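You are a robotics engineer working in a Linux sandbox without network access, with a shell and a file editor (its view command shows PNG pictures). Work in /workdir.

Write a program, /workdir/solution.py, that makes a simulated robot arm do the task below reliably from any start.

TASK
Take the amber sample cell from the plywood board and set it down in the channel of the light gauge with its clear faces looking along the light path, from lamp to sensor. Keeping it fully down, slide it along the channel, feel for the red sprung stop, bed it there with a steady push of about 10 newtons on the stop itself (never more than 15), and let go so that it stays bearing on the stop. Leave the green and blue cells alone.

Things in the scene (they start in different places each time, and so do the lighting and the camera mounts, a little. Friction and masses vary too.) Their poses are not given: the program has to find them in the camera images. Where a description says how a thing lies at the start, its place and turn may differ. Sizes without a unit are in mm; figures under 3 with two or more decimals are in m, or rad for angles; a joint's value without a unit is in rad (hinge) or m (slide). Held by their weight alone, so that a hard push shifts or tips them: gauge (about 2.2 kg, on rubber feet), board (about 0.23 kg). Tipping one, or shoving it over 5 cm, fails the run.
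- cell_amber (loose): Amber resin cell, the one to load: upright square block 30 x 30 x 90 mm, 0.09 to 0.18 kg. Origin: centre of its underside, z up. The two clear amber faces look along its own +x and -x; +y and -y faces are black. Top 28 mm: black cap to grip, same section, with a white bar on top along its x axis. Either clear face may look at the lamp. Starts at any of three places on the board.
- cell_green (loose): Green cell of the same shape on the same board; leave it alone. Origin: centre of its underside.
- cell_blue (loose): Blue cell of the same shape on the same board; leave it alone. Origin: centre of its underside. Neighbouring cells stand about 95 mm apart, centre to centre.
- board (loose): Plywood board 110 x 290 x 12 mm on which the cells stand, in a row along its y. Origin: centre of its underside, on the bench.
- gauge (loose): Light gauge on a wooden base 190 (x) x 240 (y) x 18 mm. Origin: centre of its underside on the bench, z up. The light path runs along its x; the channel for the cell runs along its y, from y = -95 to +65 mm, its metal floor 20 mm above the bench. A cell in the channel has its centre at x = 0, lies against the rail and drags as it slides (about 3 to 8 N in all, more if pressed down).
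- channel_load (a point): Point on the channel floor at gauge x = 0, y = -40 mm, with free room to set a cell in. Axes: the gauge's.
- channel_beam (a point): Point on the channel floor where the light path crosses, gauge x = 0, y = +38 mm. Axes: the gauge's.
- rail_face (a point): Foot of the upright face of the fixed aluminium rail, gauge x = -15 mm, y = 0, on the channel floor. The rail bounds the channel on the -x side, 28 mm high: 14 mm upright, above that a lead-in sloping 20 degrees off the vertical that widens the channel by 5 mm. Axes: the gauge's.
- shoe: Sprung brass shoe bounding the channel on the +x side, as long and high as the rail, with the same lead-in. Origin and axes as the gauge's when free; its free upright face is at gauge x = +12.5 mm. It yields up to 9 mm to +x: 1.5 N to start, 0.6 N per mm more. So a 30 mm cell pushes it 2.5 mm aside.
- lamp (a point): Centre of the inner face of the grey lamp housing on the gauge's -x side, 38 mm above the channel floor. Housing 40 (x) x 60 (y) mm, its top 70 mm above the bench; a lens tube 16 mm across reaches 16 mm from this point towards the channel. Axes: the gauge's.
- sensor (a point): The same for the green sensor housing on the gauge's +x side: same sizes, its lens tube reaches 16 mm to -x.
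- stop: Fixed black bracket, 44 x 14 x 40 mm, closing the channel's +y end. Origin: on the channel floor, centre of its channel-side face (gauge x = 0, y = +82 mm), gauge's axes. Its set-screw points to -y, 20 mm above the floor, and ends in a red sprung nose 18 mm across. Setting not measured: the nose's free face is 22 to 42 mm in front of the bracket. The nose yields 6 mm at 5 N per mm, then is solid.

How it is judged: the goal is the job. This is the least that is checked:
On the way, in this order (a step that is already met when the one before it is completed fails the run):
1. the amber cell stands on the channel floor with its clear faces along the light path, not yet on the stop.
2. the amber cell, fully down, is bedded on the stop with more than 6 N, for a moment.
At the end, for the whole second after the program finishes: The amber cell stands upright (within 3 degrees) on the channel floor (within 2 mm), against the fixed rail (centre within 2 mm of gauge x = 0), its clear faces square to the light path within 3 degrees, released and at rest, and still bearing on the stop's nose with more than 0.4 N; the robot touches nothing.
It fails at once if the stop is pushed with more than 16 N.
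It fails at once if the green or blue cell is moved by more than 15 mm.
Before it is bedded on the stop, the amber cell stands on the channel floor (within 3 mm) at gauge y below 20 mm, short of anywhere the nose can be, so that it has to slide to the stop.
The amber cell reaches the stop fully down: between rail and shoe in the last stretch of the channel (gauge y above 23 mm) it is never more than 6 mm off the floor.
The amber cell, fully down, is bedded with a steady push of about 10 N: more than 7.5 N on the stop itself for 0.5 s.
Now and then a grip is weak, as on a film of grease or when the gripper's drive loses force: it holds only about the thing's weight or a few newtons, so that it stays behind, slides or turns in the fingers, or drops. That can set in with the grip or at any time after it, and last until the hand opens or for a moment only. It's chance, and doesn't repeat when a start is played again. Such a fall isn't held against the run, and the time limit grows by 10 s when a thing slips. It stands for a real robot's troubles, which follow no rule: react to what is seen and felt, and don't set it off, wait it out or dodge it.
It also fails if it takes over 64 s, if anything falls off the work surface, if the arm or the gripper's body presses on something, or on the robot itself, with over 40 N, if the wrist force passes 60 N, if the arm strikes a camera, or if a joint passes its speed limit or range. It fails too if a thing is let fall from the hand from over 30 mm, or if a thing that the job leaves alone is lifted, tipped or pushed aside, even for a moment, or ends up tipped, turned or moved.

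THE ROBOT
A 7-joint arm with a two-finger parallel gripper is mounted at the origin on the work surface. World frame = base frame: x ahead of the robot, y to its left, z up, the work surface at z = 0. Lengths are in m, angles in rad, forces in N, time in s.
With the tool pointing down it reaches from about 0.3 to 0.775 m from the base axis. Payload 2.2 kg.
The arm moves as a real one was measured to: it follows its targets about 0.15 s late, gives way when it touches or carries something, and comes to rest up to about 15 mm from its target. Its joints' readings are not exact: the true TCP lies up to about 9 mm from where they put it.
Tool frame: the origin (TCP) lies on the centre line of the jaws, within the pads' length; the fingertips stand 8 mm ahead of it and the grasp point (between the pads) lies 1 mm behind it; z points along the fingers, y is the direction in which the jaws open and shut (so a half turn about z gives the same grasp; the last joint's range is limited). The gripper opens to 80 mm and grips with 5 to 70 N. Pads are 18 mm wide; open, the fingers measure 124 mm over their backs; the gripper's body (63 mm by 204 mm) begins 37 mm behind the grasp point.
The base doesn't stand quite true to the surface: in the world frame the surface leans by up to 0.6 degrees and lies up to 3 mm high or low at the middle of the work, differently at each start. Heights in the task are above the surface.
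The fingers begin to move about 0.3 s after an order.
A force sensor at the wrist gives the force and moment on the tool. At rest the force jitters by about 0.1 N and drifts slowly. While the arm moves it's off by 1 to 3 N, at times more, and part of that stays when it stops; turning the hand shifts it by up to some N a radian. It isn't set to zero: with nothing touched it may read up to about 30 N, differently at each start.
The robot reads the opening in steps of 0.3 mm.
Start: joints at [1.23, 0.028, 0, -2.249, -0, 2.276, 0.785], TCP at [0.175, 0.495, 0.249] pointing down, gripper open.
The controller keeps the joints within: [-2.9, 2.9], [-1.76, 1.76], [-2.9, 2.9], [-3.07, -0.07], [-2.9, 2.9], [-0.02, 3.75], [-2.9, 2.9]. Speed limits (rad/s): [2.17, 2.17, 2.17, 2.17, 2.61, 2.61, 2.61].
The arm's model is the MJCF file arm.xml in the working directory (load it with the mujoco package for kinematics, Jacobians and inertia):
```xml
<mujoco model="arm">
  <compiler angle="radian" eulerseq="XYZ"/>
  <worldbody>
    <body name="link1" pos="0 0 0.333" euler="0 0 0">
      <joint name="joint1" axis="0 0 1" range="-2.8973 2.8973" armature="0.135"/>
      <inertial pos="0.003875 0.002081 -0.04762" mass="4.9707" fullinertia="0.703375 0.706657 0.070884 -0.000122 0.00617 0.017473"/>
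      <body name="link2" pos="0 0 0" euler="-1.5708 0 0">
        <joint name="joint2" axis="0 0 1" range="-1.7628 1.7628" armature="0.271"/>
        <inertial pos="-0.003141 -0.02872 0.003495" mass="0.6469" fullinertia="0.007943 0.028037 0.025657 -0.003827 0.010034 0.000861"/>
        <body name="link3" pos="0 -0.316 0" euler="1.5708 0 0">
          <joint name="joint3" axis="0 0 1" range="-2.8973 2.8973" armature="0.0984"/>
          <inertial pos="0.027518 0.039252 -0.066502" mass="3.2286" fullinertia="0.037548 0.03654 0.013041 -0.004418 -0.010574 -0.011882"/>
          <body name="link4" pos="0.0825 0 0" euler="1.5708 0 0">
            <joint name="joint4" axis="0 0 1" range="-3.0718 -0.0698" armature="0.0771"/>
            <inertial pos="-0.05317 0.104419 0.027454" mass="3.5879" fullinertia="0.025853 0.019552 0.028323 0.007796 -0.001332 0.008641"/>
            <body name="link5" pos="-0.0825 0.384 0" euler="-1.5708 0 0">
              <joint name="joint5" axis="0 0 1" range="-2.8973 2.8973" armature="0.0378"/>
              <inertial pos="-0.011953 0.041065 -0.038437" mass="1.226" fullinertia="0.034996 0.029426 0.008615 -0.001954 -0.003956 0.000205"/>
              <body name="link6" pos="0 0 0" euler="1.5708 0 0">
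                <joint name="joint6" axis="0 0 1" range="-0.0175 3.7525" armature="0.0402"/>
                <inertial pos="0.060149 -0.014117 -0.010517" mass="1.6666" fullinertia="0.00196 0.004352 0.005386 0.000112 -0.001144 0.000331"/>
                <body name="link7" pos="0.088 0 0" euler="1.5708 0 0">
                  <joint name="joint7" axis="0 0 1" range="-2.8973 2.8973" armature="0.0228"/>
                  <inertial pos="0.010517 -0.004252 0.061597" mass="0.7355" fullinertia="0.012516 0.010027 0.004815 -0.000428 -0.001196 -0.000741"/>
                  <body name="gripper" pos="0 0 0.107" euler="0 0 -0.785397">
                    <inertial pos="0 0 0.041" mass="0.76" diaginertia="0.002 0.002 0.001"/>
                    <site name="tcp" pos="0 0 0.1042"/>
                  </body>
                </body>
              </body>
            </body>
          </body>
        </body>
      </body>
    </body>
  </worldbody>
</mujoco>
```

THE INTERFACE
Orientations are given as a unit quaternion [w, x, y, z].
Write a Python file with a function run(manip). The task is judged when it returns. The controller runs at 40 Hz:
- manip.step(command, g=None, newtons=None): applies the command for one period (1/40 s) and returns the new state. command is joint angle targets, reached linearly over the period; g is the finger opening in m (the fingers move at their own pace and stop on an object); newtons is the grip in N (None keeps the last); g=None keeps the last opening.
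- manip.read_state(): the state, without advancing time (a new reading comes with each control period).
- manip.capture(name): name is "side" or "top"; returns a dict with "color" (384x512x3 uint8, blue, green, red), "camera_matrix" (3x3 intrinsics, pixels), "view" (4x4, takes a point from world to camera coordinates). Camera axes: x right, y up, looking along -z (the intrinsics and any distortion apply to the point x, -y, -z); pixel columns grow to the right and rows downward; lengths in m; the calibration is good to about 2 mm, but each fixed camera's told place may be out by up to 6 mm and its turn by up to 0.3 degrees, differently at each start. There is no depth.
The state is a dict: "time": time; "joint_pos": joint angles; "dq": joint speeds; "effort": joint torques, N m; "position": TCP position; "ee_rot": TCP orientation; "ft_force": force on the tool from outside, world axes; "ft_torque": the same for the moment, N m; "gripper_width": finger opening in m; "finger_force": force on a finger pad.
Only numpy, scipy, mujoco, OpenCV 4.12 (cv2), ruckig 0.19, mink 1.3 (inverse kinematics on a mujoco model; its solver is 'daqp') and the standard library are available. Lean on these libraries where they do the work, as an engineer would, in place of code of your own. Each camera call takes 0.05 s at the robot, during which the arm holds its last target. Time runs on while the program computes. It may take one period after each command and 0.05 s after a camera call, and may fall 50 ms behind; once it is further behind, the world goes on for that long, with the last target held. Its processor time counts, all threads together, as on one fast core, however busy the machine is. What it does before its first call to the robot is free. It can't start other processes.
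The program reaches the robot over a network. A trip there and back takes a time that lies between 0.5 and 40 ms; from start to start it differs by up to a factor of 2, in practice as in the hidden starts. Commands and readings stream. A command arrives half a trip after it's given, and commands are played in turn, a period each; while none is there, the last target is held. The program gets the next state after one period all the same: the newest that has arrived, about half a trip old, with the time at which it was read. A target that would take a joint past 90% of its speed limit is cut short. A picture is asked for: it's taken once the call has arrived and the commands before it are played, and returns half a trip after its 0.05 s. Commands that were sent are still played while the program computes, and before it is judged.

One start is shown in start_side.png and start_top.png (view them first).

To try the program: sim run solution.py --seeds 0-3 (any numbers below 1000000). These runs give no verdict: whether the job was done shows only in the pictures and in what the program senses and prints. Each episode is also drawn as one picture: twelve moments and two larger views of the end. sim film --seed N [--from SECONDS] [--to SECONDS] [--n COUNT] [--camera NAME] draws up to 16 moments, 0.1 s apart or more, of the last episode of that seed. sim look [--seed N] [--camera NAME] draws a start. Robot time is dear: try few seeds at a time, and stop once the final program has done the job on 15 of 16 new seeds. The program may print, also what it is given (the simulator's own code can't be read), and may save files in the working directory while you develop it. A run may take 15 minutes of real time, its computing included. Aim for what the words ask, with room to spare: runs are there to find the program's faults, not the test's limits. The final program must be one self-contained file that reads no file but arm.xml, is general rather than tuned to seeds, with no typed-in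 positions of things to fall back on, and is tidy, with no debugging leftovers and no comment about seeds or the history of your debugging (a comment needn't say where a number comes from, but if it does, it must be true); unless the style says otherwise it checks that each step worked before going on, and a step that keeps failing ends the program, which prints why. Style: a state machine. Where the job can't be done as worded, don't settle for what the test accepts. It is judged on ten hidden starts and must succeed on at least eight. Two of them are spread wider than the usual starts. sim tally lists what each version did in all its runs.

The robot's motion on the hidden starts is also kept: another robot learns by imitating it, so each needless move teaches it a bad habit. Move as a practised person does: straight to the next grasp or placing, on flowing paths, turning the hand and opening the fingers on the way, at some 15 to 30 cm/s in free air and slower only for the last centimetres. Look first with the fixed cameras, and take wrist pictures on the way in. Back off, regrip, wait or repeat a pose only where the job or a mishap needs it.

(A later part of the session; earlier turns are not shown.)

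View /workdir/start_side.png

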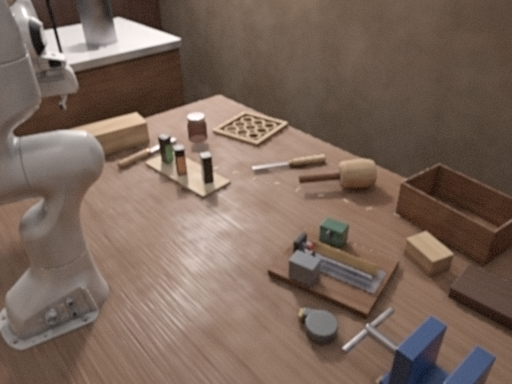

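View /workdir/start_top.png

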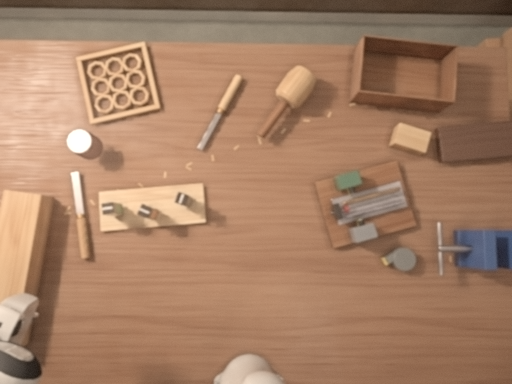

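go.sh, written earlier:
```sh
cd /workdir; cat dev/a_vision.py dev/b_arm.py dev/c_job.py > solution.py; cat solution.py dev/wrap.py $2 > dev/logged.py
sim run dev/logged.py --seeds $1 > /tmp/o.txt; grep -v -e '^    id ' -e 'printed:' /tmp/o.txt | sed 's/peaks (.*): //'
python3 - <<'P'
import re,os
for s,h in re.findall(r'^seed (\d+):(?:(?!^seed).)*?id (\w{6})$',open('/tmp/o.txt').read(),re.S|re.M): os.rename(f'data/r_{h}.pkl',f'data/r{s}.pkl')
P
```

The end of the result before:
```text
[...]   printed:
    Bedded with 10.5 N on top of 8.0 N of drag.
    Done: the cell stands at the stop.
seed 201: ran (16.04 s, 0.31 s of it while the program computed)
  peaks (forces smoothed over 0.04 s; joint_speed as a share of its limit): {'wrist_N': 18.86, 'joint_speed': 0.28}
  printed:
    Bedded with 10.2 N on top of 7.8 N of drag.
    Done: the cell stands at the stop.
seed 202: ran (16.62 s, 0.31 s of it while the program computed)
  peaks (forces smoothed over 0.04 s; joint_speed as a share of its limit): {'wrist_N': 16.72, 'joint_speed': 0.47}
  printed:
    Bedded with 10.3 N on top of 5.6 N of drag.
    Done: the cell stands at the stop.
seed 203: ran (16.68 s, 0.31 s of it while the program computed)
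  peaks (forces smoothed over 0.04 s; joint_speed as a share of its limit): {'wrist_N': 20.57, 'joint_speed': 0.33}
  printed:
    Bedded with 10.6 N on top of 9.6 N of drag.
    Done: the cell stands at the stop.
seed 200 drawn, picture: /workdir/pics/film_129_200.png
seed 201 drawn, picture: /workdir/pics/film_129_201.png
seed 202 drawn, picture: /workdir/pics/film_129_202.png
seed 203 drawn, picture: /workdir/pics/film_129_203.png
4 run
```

```bash
cd /workdir && cat > dev/ends.py <<'P'
import sys,glob,cv2,numpy as np,os
ims=[]
for s in sys.argv[1:]:
    f=min(glob.glob(f'pics/film_*_{s}.png'),key=os.path.getmtime)
    im=cv2.imread(f)[675:,600:]
    im=cv2.resize(im[110:440,130:560],None,fx=2.2,fy=2.2,interpolation=cv2.INTER_CUBIC)
    im=(255*(im/255.)**0.7).astype(np.uint8)
    cv2.putText(im,s,(10,30),0,1,(0,255,255),2);ims.append(im)
cv2.imwrite('/tmp/e.png',np.vstack([np.hstack(ims[i:i+2]) for i in range(0,len(ims),2)]))
P
python3 dev/ends.py 200 201 202 203
```

View /tmp/e.png

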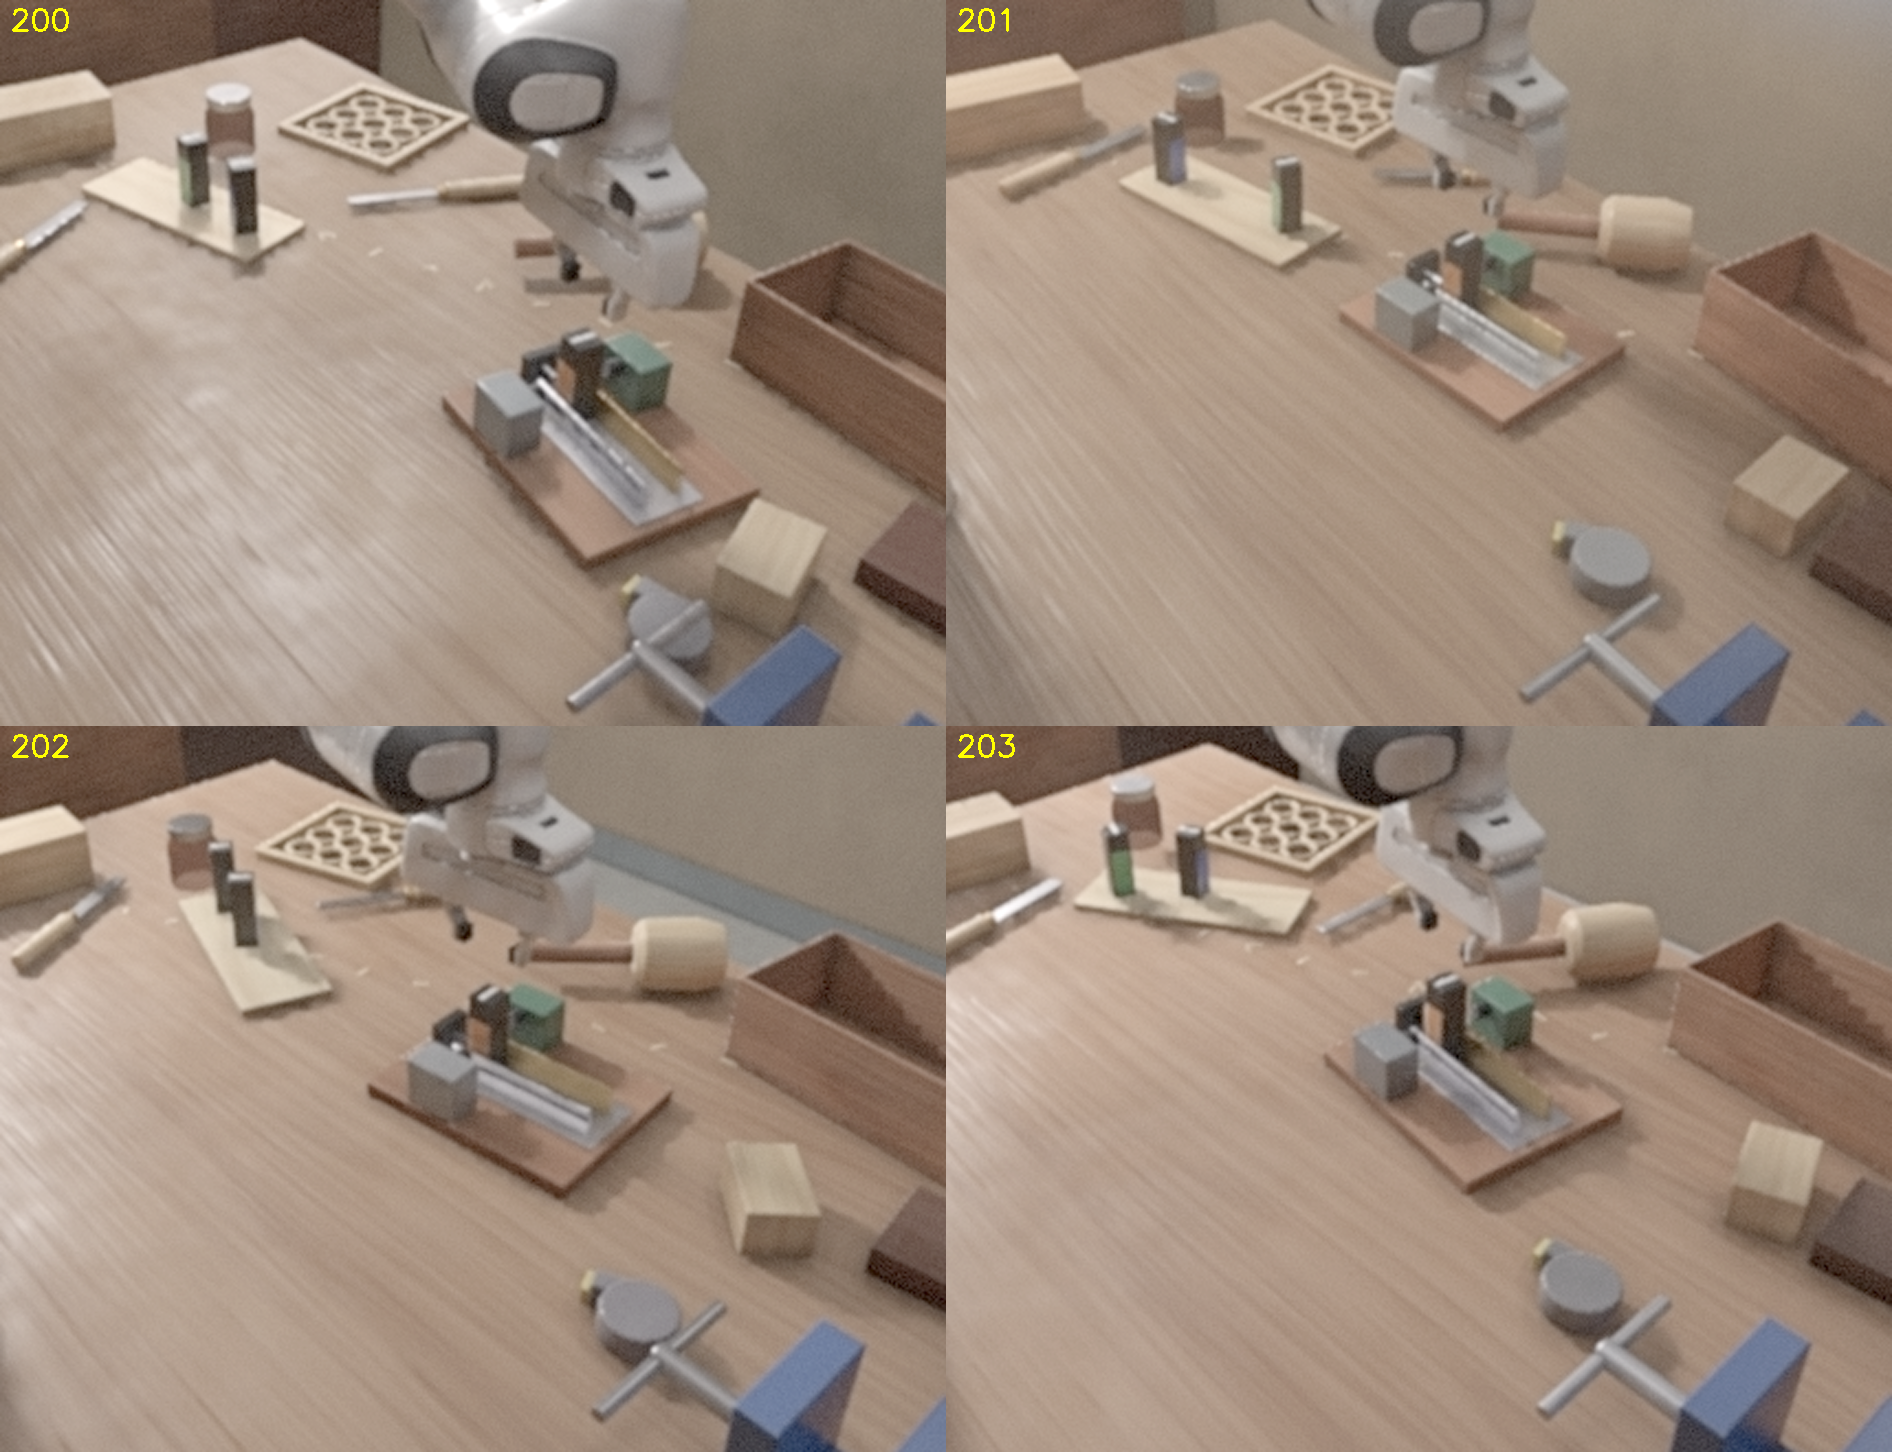

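```bash
cd /workdir && sim run solution.py --seeds 204-207 | sed 's/peaks (.*): //' && python3 dev/ends.py 204 205 206 207
```

View /tmp/e.png

```text
seed 204: ran (17.22 s, 0.35 s of it while the program computed)
  {'wrist_N': 19.05, 'joint_speed': 0.37}
  printed:
    Bedded with 10.3 N on top of 7.9 N of drag.
    Done: the cell stands at the stop.
seed 205: ran (16.12 s, 0.33 s of it while the program computed)
  {'wrist_N': 17.68, 'joint_speed': 0.55}
  printed:
    Bedded with 10.3 N on top of 6.5 N of drag.
    Done: the cell stands at the stop.
seed 206: ran (15.61 s, 0.33 s of it while the program computed)
  {'wrist_N': 17.44, 'joint_speed': 0.33}
  printed:
    Bedded with 10.0 N on top of 6.6 N of drag.
    Done: the cell stands at the stop.
seed 207: ran (18.81 s, 0.36 s of it while the program computed)
  {'wrist_N': 18.69, 'joint_speed': 0.29}
  printed:
    The grip gave way.
    Bedded with 10.5 N on top of 7.6 N of drag.
    Done: the cell stands at the stop.
seed 204 drawn, picture: /workdir/pics/film_133_204.png
seed 205 drawn, picture: /workdir/pics/film_133_205.png
seed 206 drawn, picture: /workdir/pics/film_133_206.png
seed 207 drawn, picture: /workdir/pics/film_133_207.png
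4 run
```

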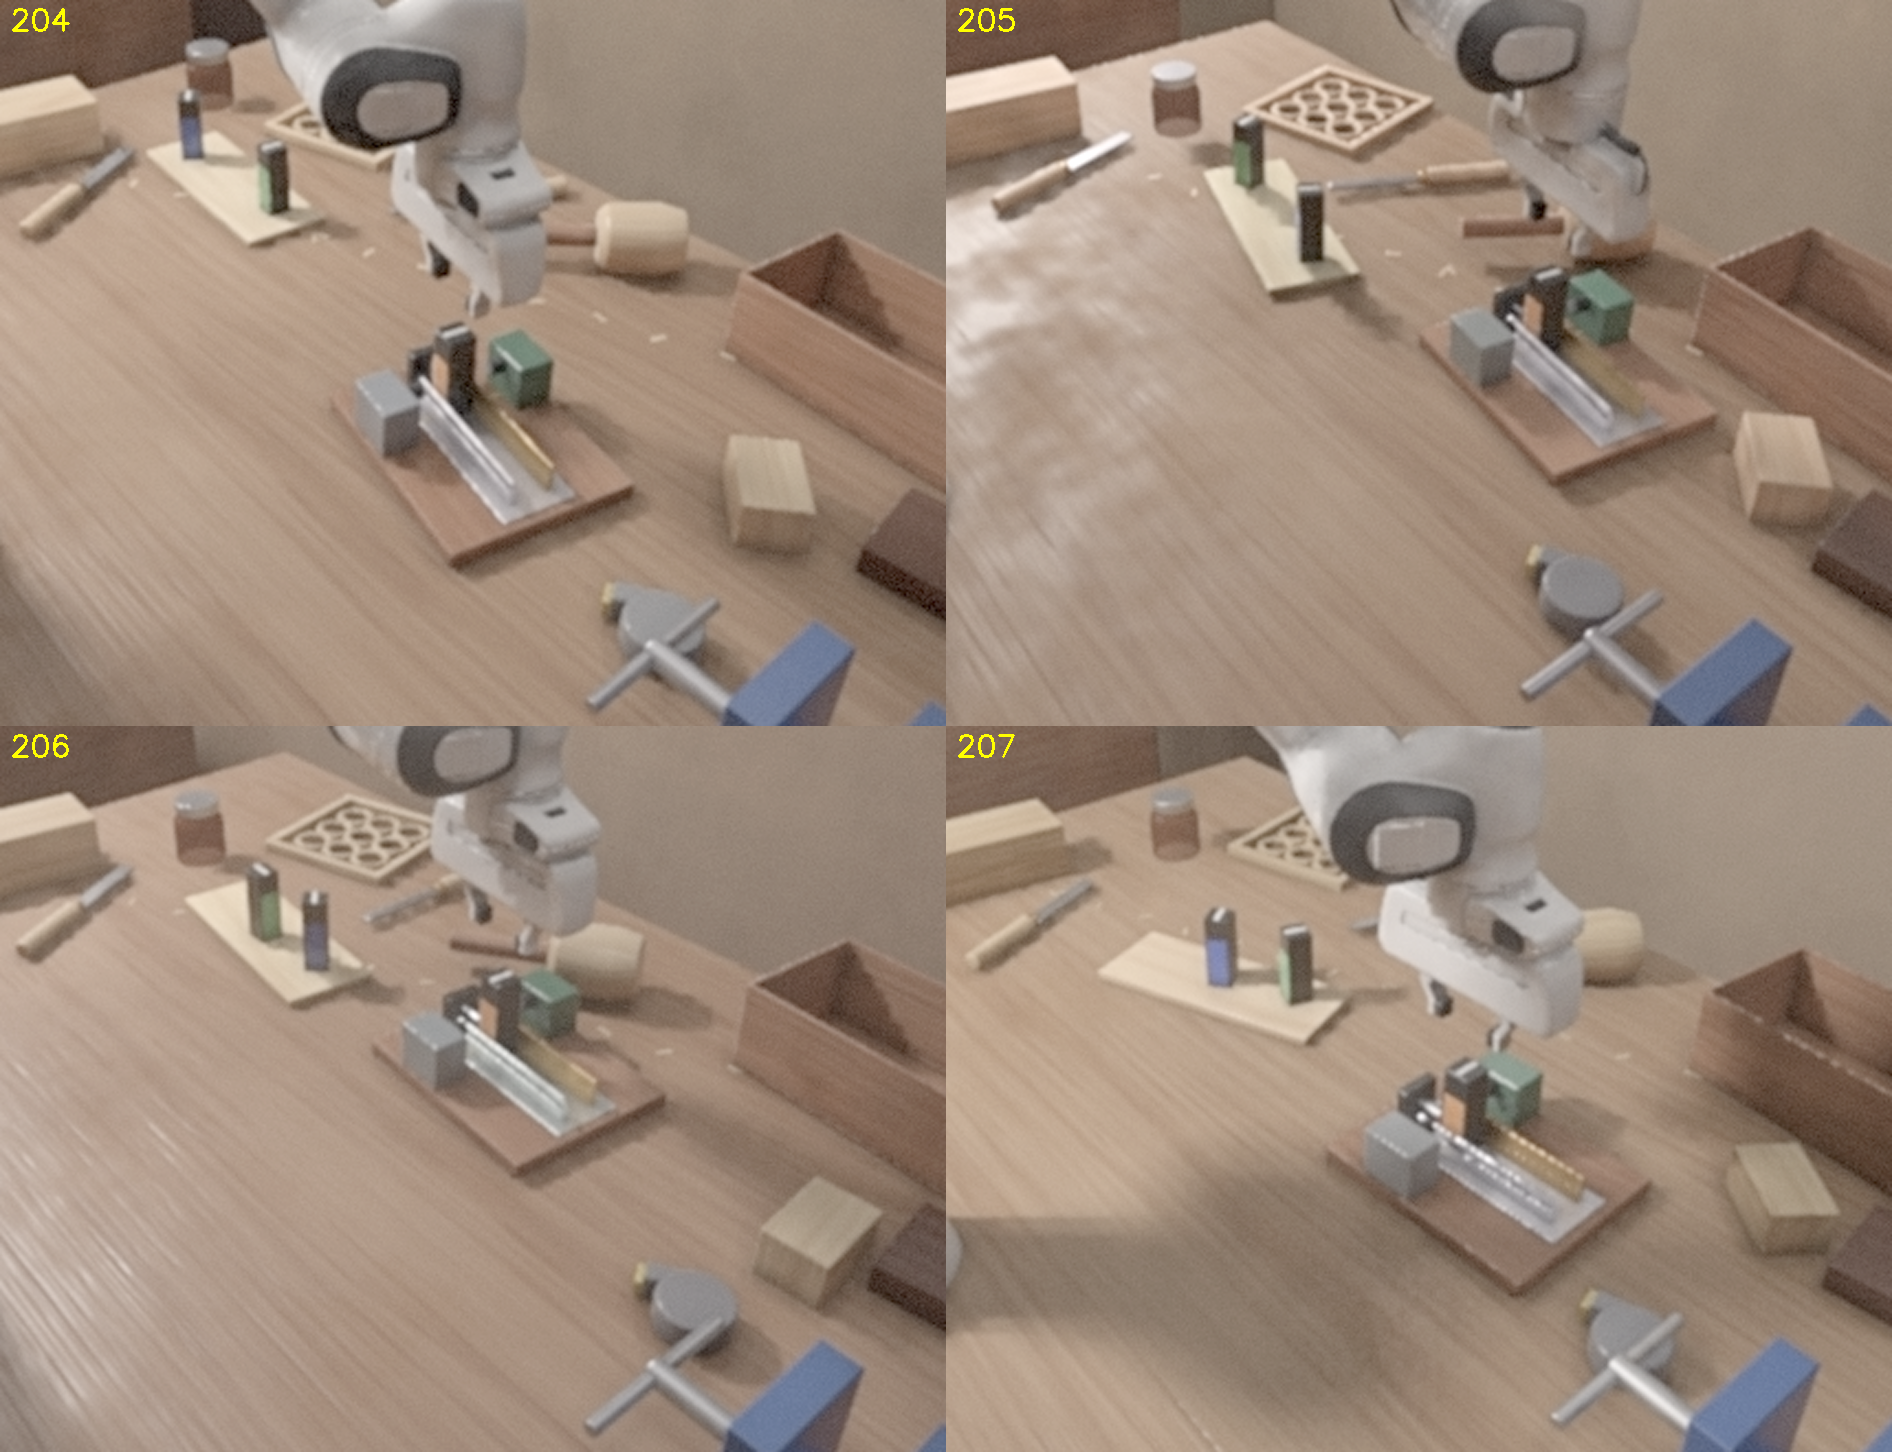

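```bash
cd /workdir && sim film --seed 207 --from 3 --to 8 --n 12 | tee /tmp/f.txt; cp $(grep -o '/workdir/pics/[^ ]*png' /tmp/f.txt | tail -1) /tmp/f.png; sim run solution.py --seeds 208-211 | sed 's/peaks (.*): //' && python3 dev/ends.py 208 209 210 211
```

View /tmp/f.png

View /tmp/e.png

```text
picture: /workdir/pics/part_1_207.png
seed 208: ran (15.87 s, 0.28 s of it while the program computed)
  {'wrist_N': 19.35, 'joint_speed': 0.47}
  printed:
    Bedded with 10.4 N on top of 8.5 N of drag.
    Done: the cell stands at the stop.
seed 209: ran (19.52 s, 0.29 s of it while the program computed)
  {'wrist_N': 19.93, 'joint_speed': 0.31}
  printed:
    The grip gave way.
    Bedded with 10.0 N on top of 8.2 N of drag.
    Done: the cell stands at the stop.
seed 210: ran (20.56 s, 0.33 s of it while the program computed)
  {'wrist_N': 22.13, 'joint_speed': 0.38}
  printed:
    The grip gave way.
    Bedded with 10.6 N on top of 8.7 N of drag.
    Done: the cell stands at the stop.
seed 211: ran (16.69 s, 0.28 s of it while the program computed)
  {'wrist_N': 18.12, 'joint_speed': 0.36}
  printed:
    Bedded with 10.5 N on top of 7.1 N of drag.
    Done: the cell stands at the stop.
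seed 208 drawn, picture: /workdir/pics/film_137_208.png
seed 209 drawn, picture: /workdir/pics/film_137_209.png
seed 210 drawn, picture: /workdir/pics/film_137_210.png
seed 211 drawn, picture: /workdir/pics/film_137_211.png
4 run
```

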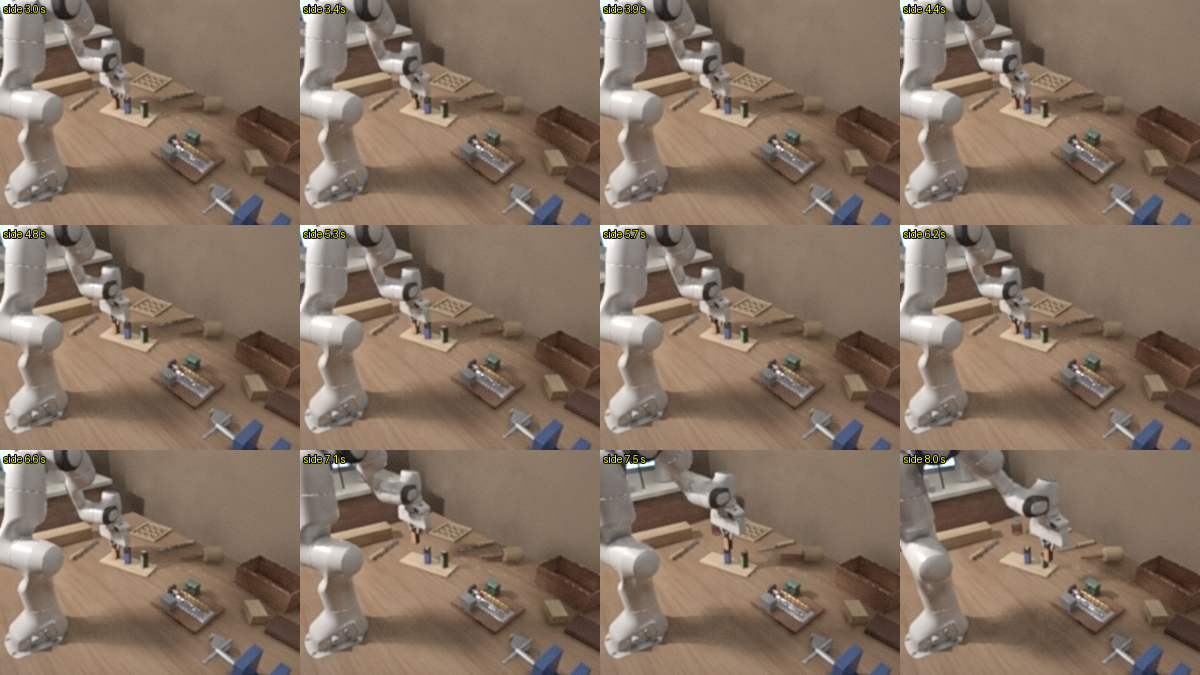

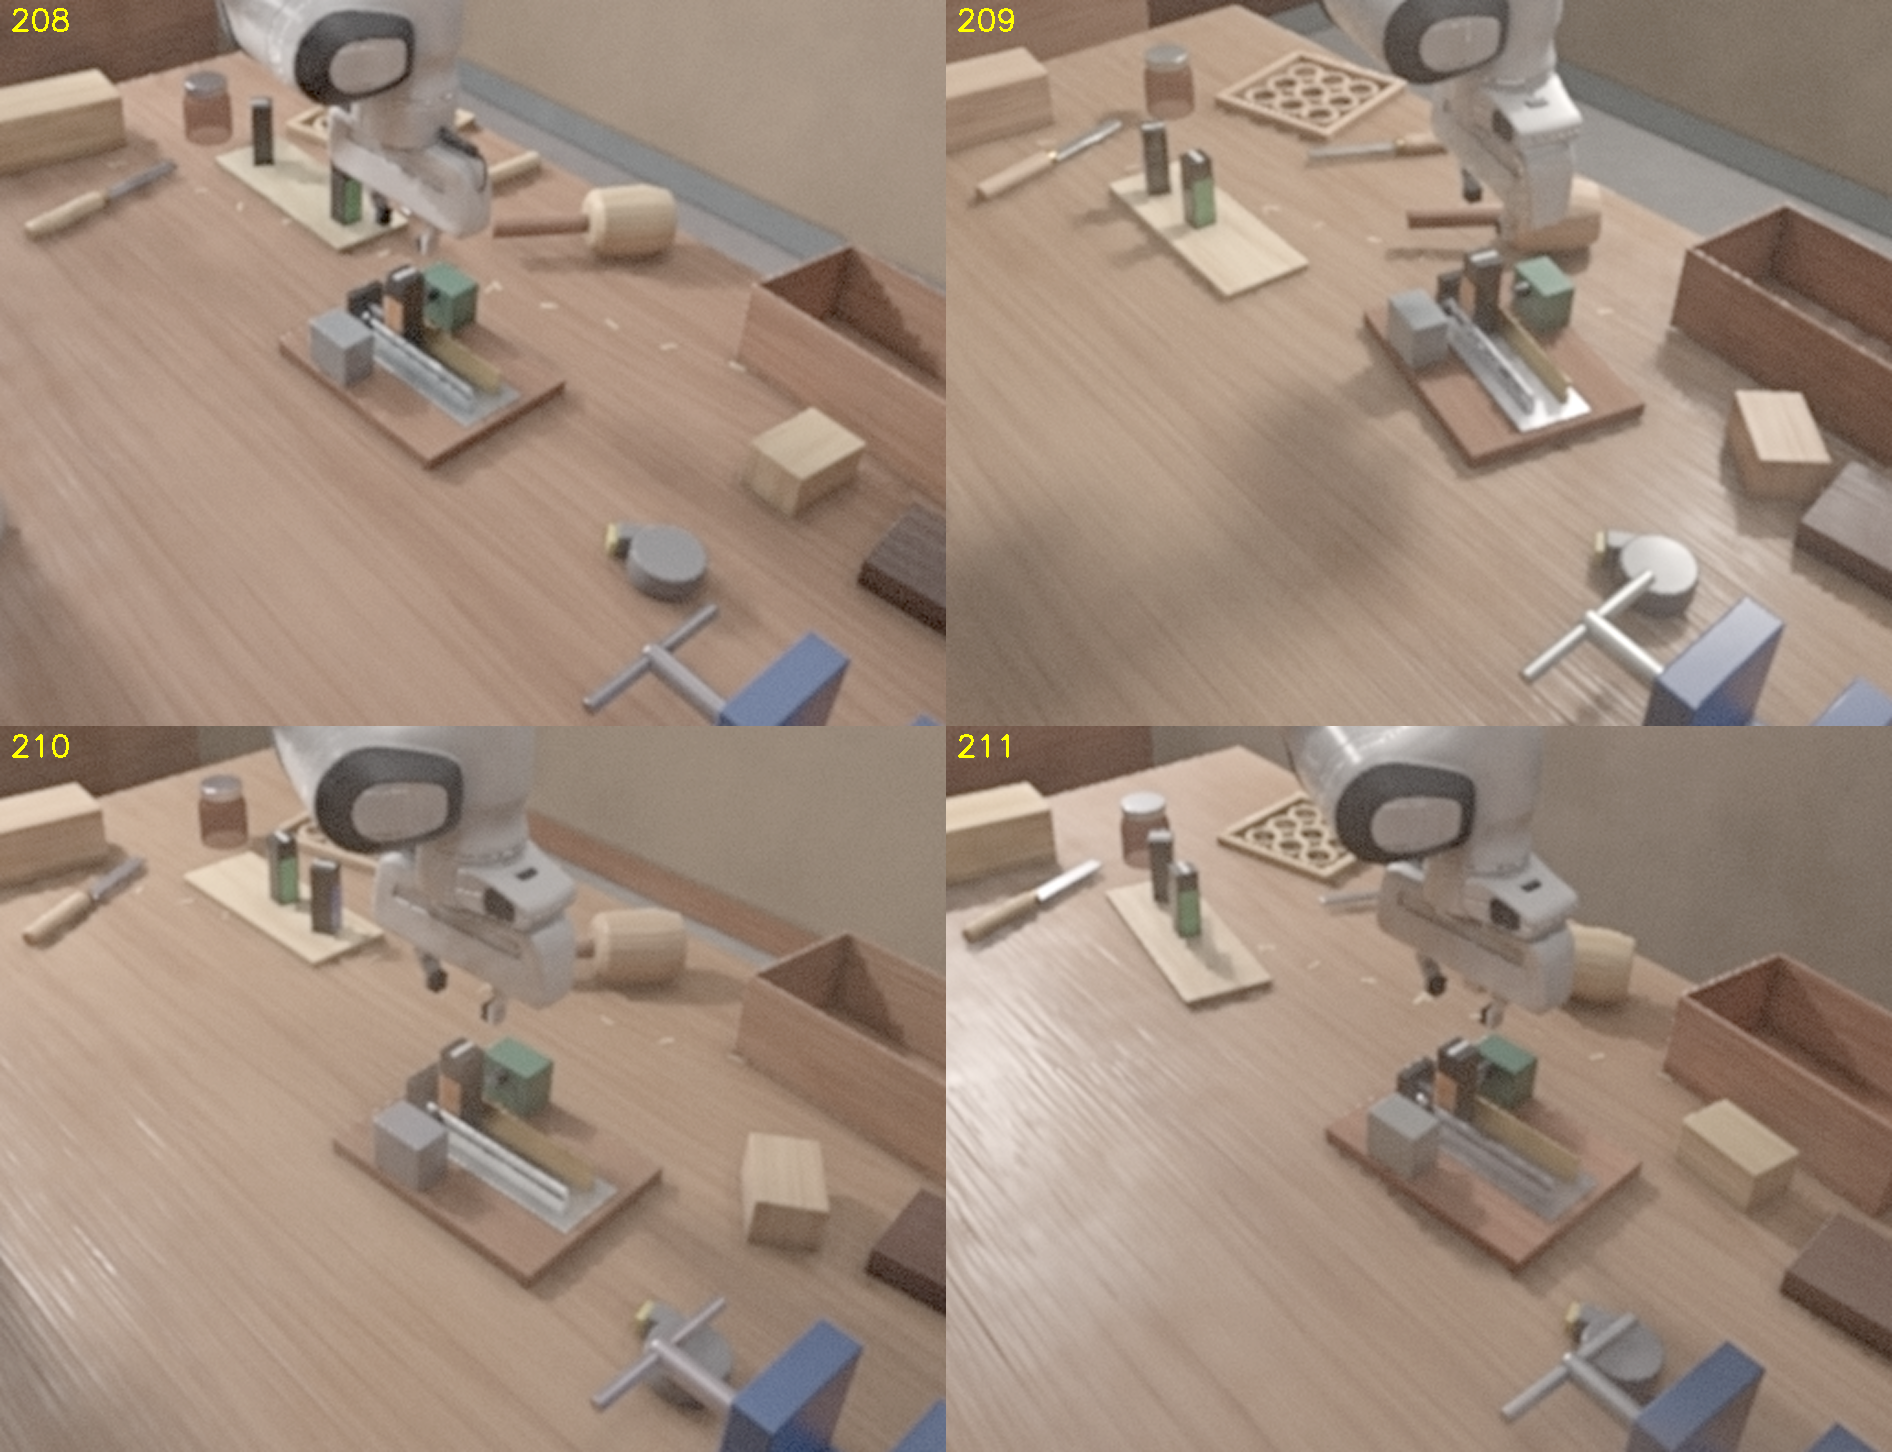

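```bash
cd /workdir && bash dev/go.sh 210; md5sum solution.py; python3 - <<'P'
import pickle,numpy as np
L,S,e=pickle.load(open('data/r210.pkl','rb'))
c=[l for l in L if l['tag']=='carry']
print('finger force in carry',min(l['finger_force'] for l in c),max(l['finger_force'] for l in c),'width',min(l['gripper_width'] for l in c),max(l['gripper_width'] for l in c))
P
```

```text
seed 210: ran (17.98 s, 0.33 s of it while the program computed)
  {'wrist_N': 20.13, 'joint_speed': 0.38}
    Bedded with 10.6 N on top of 9.2 N of drag.
    Done: the cell stands at the stop.
    reach@2.5 grasp@3.7 carry@6.8 aim@7.5 lower@8.4[-1.8, -40.1, 5.6] slide@12.7[-1.5, 50.2, 5.0] bed@14.3 release@16.6
seed 210 drawn, picture: /workdir/pics/film_138_210.png
1 run
646689131272e24b0434287eaa24c9cd  solution.py
finger force in carry 69.17155761737376 69.1795944236219 width 0.029756 0.029756
```

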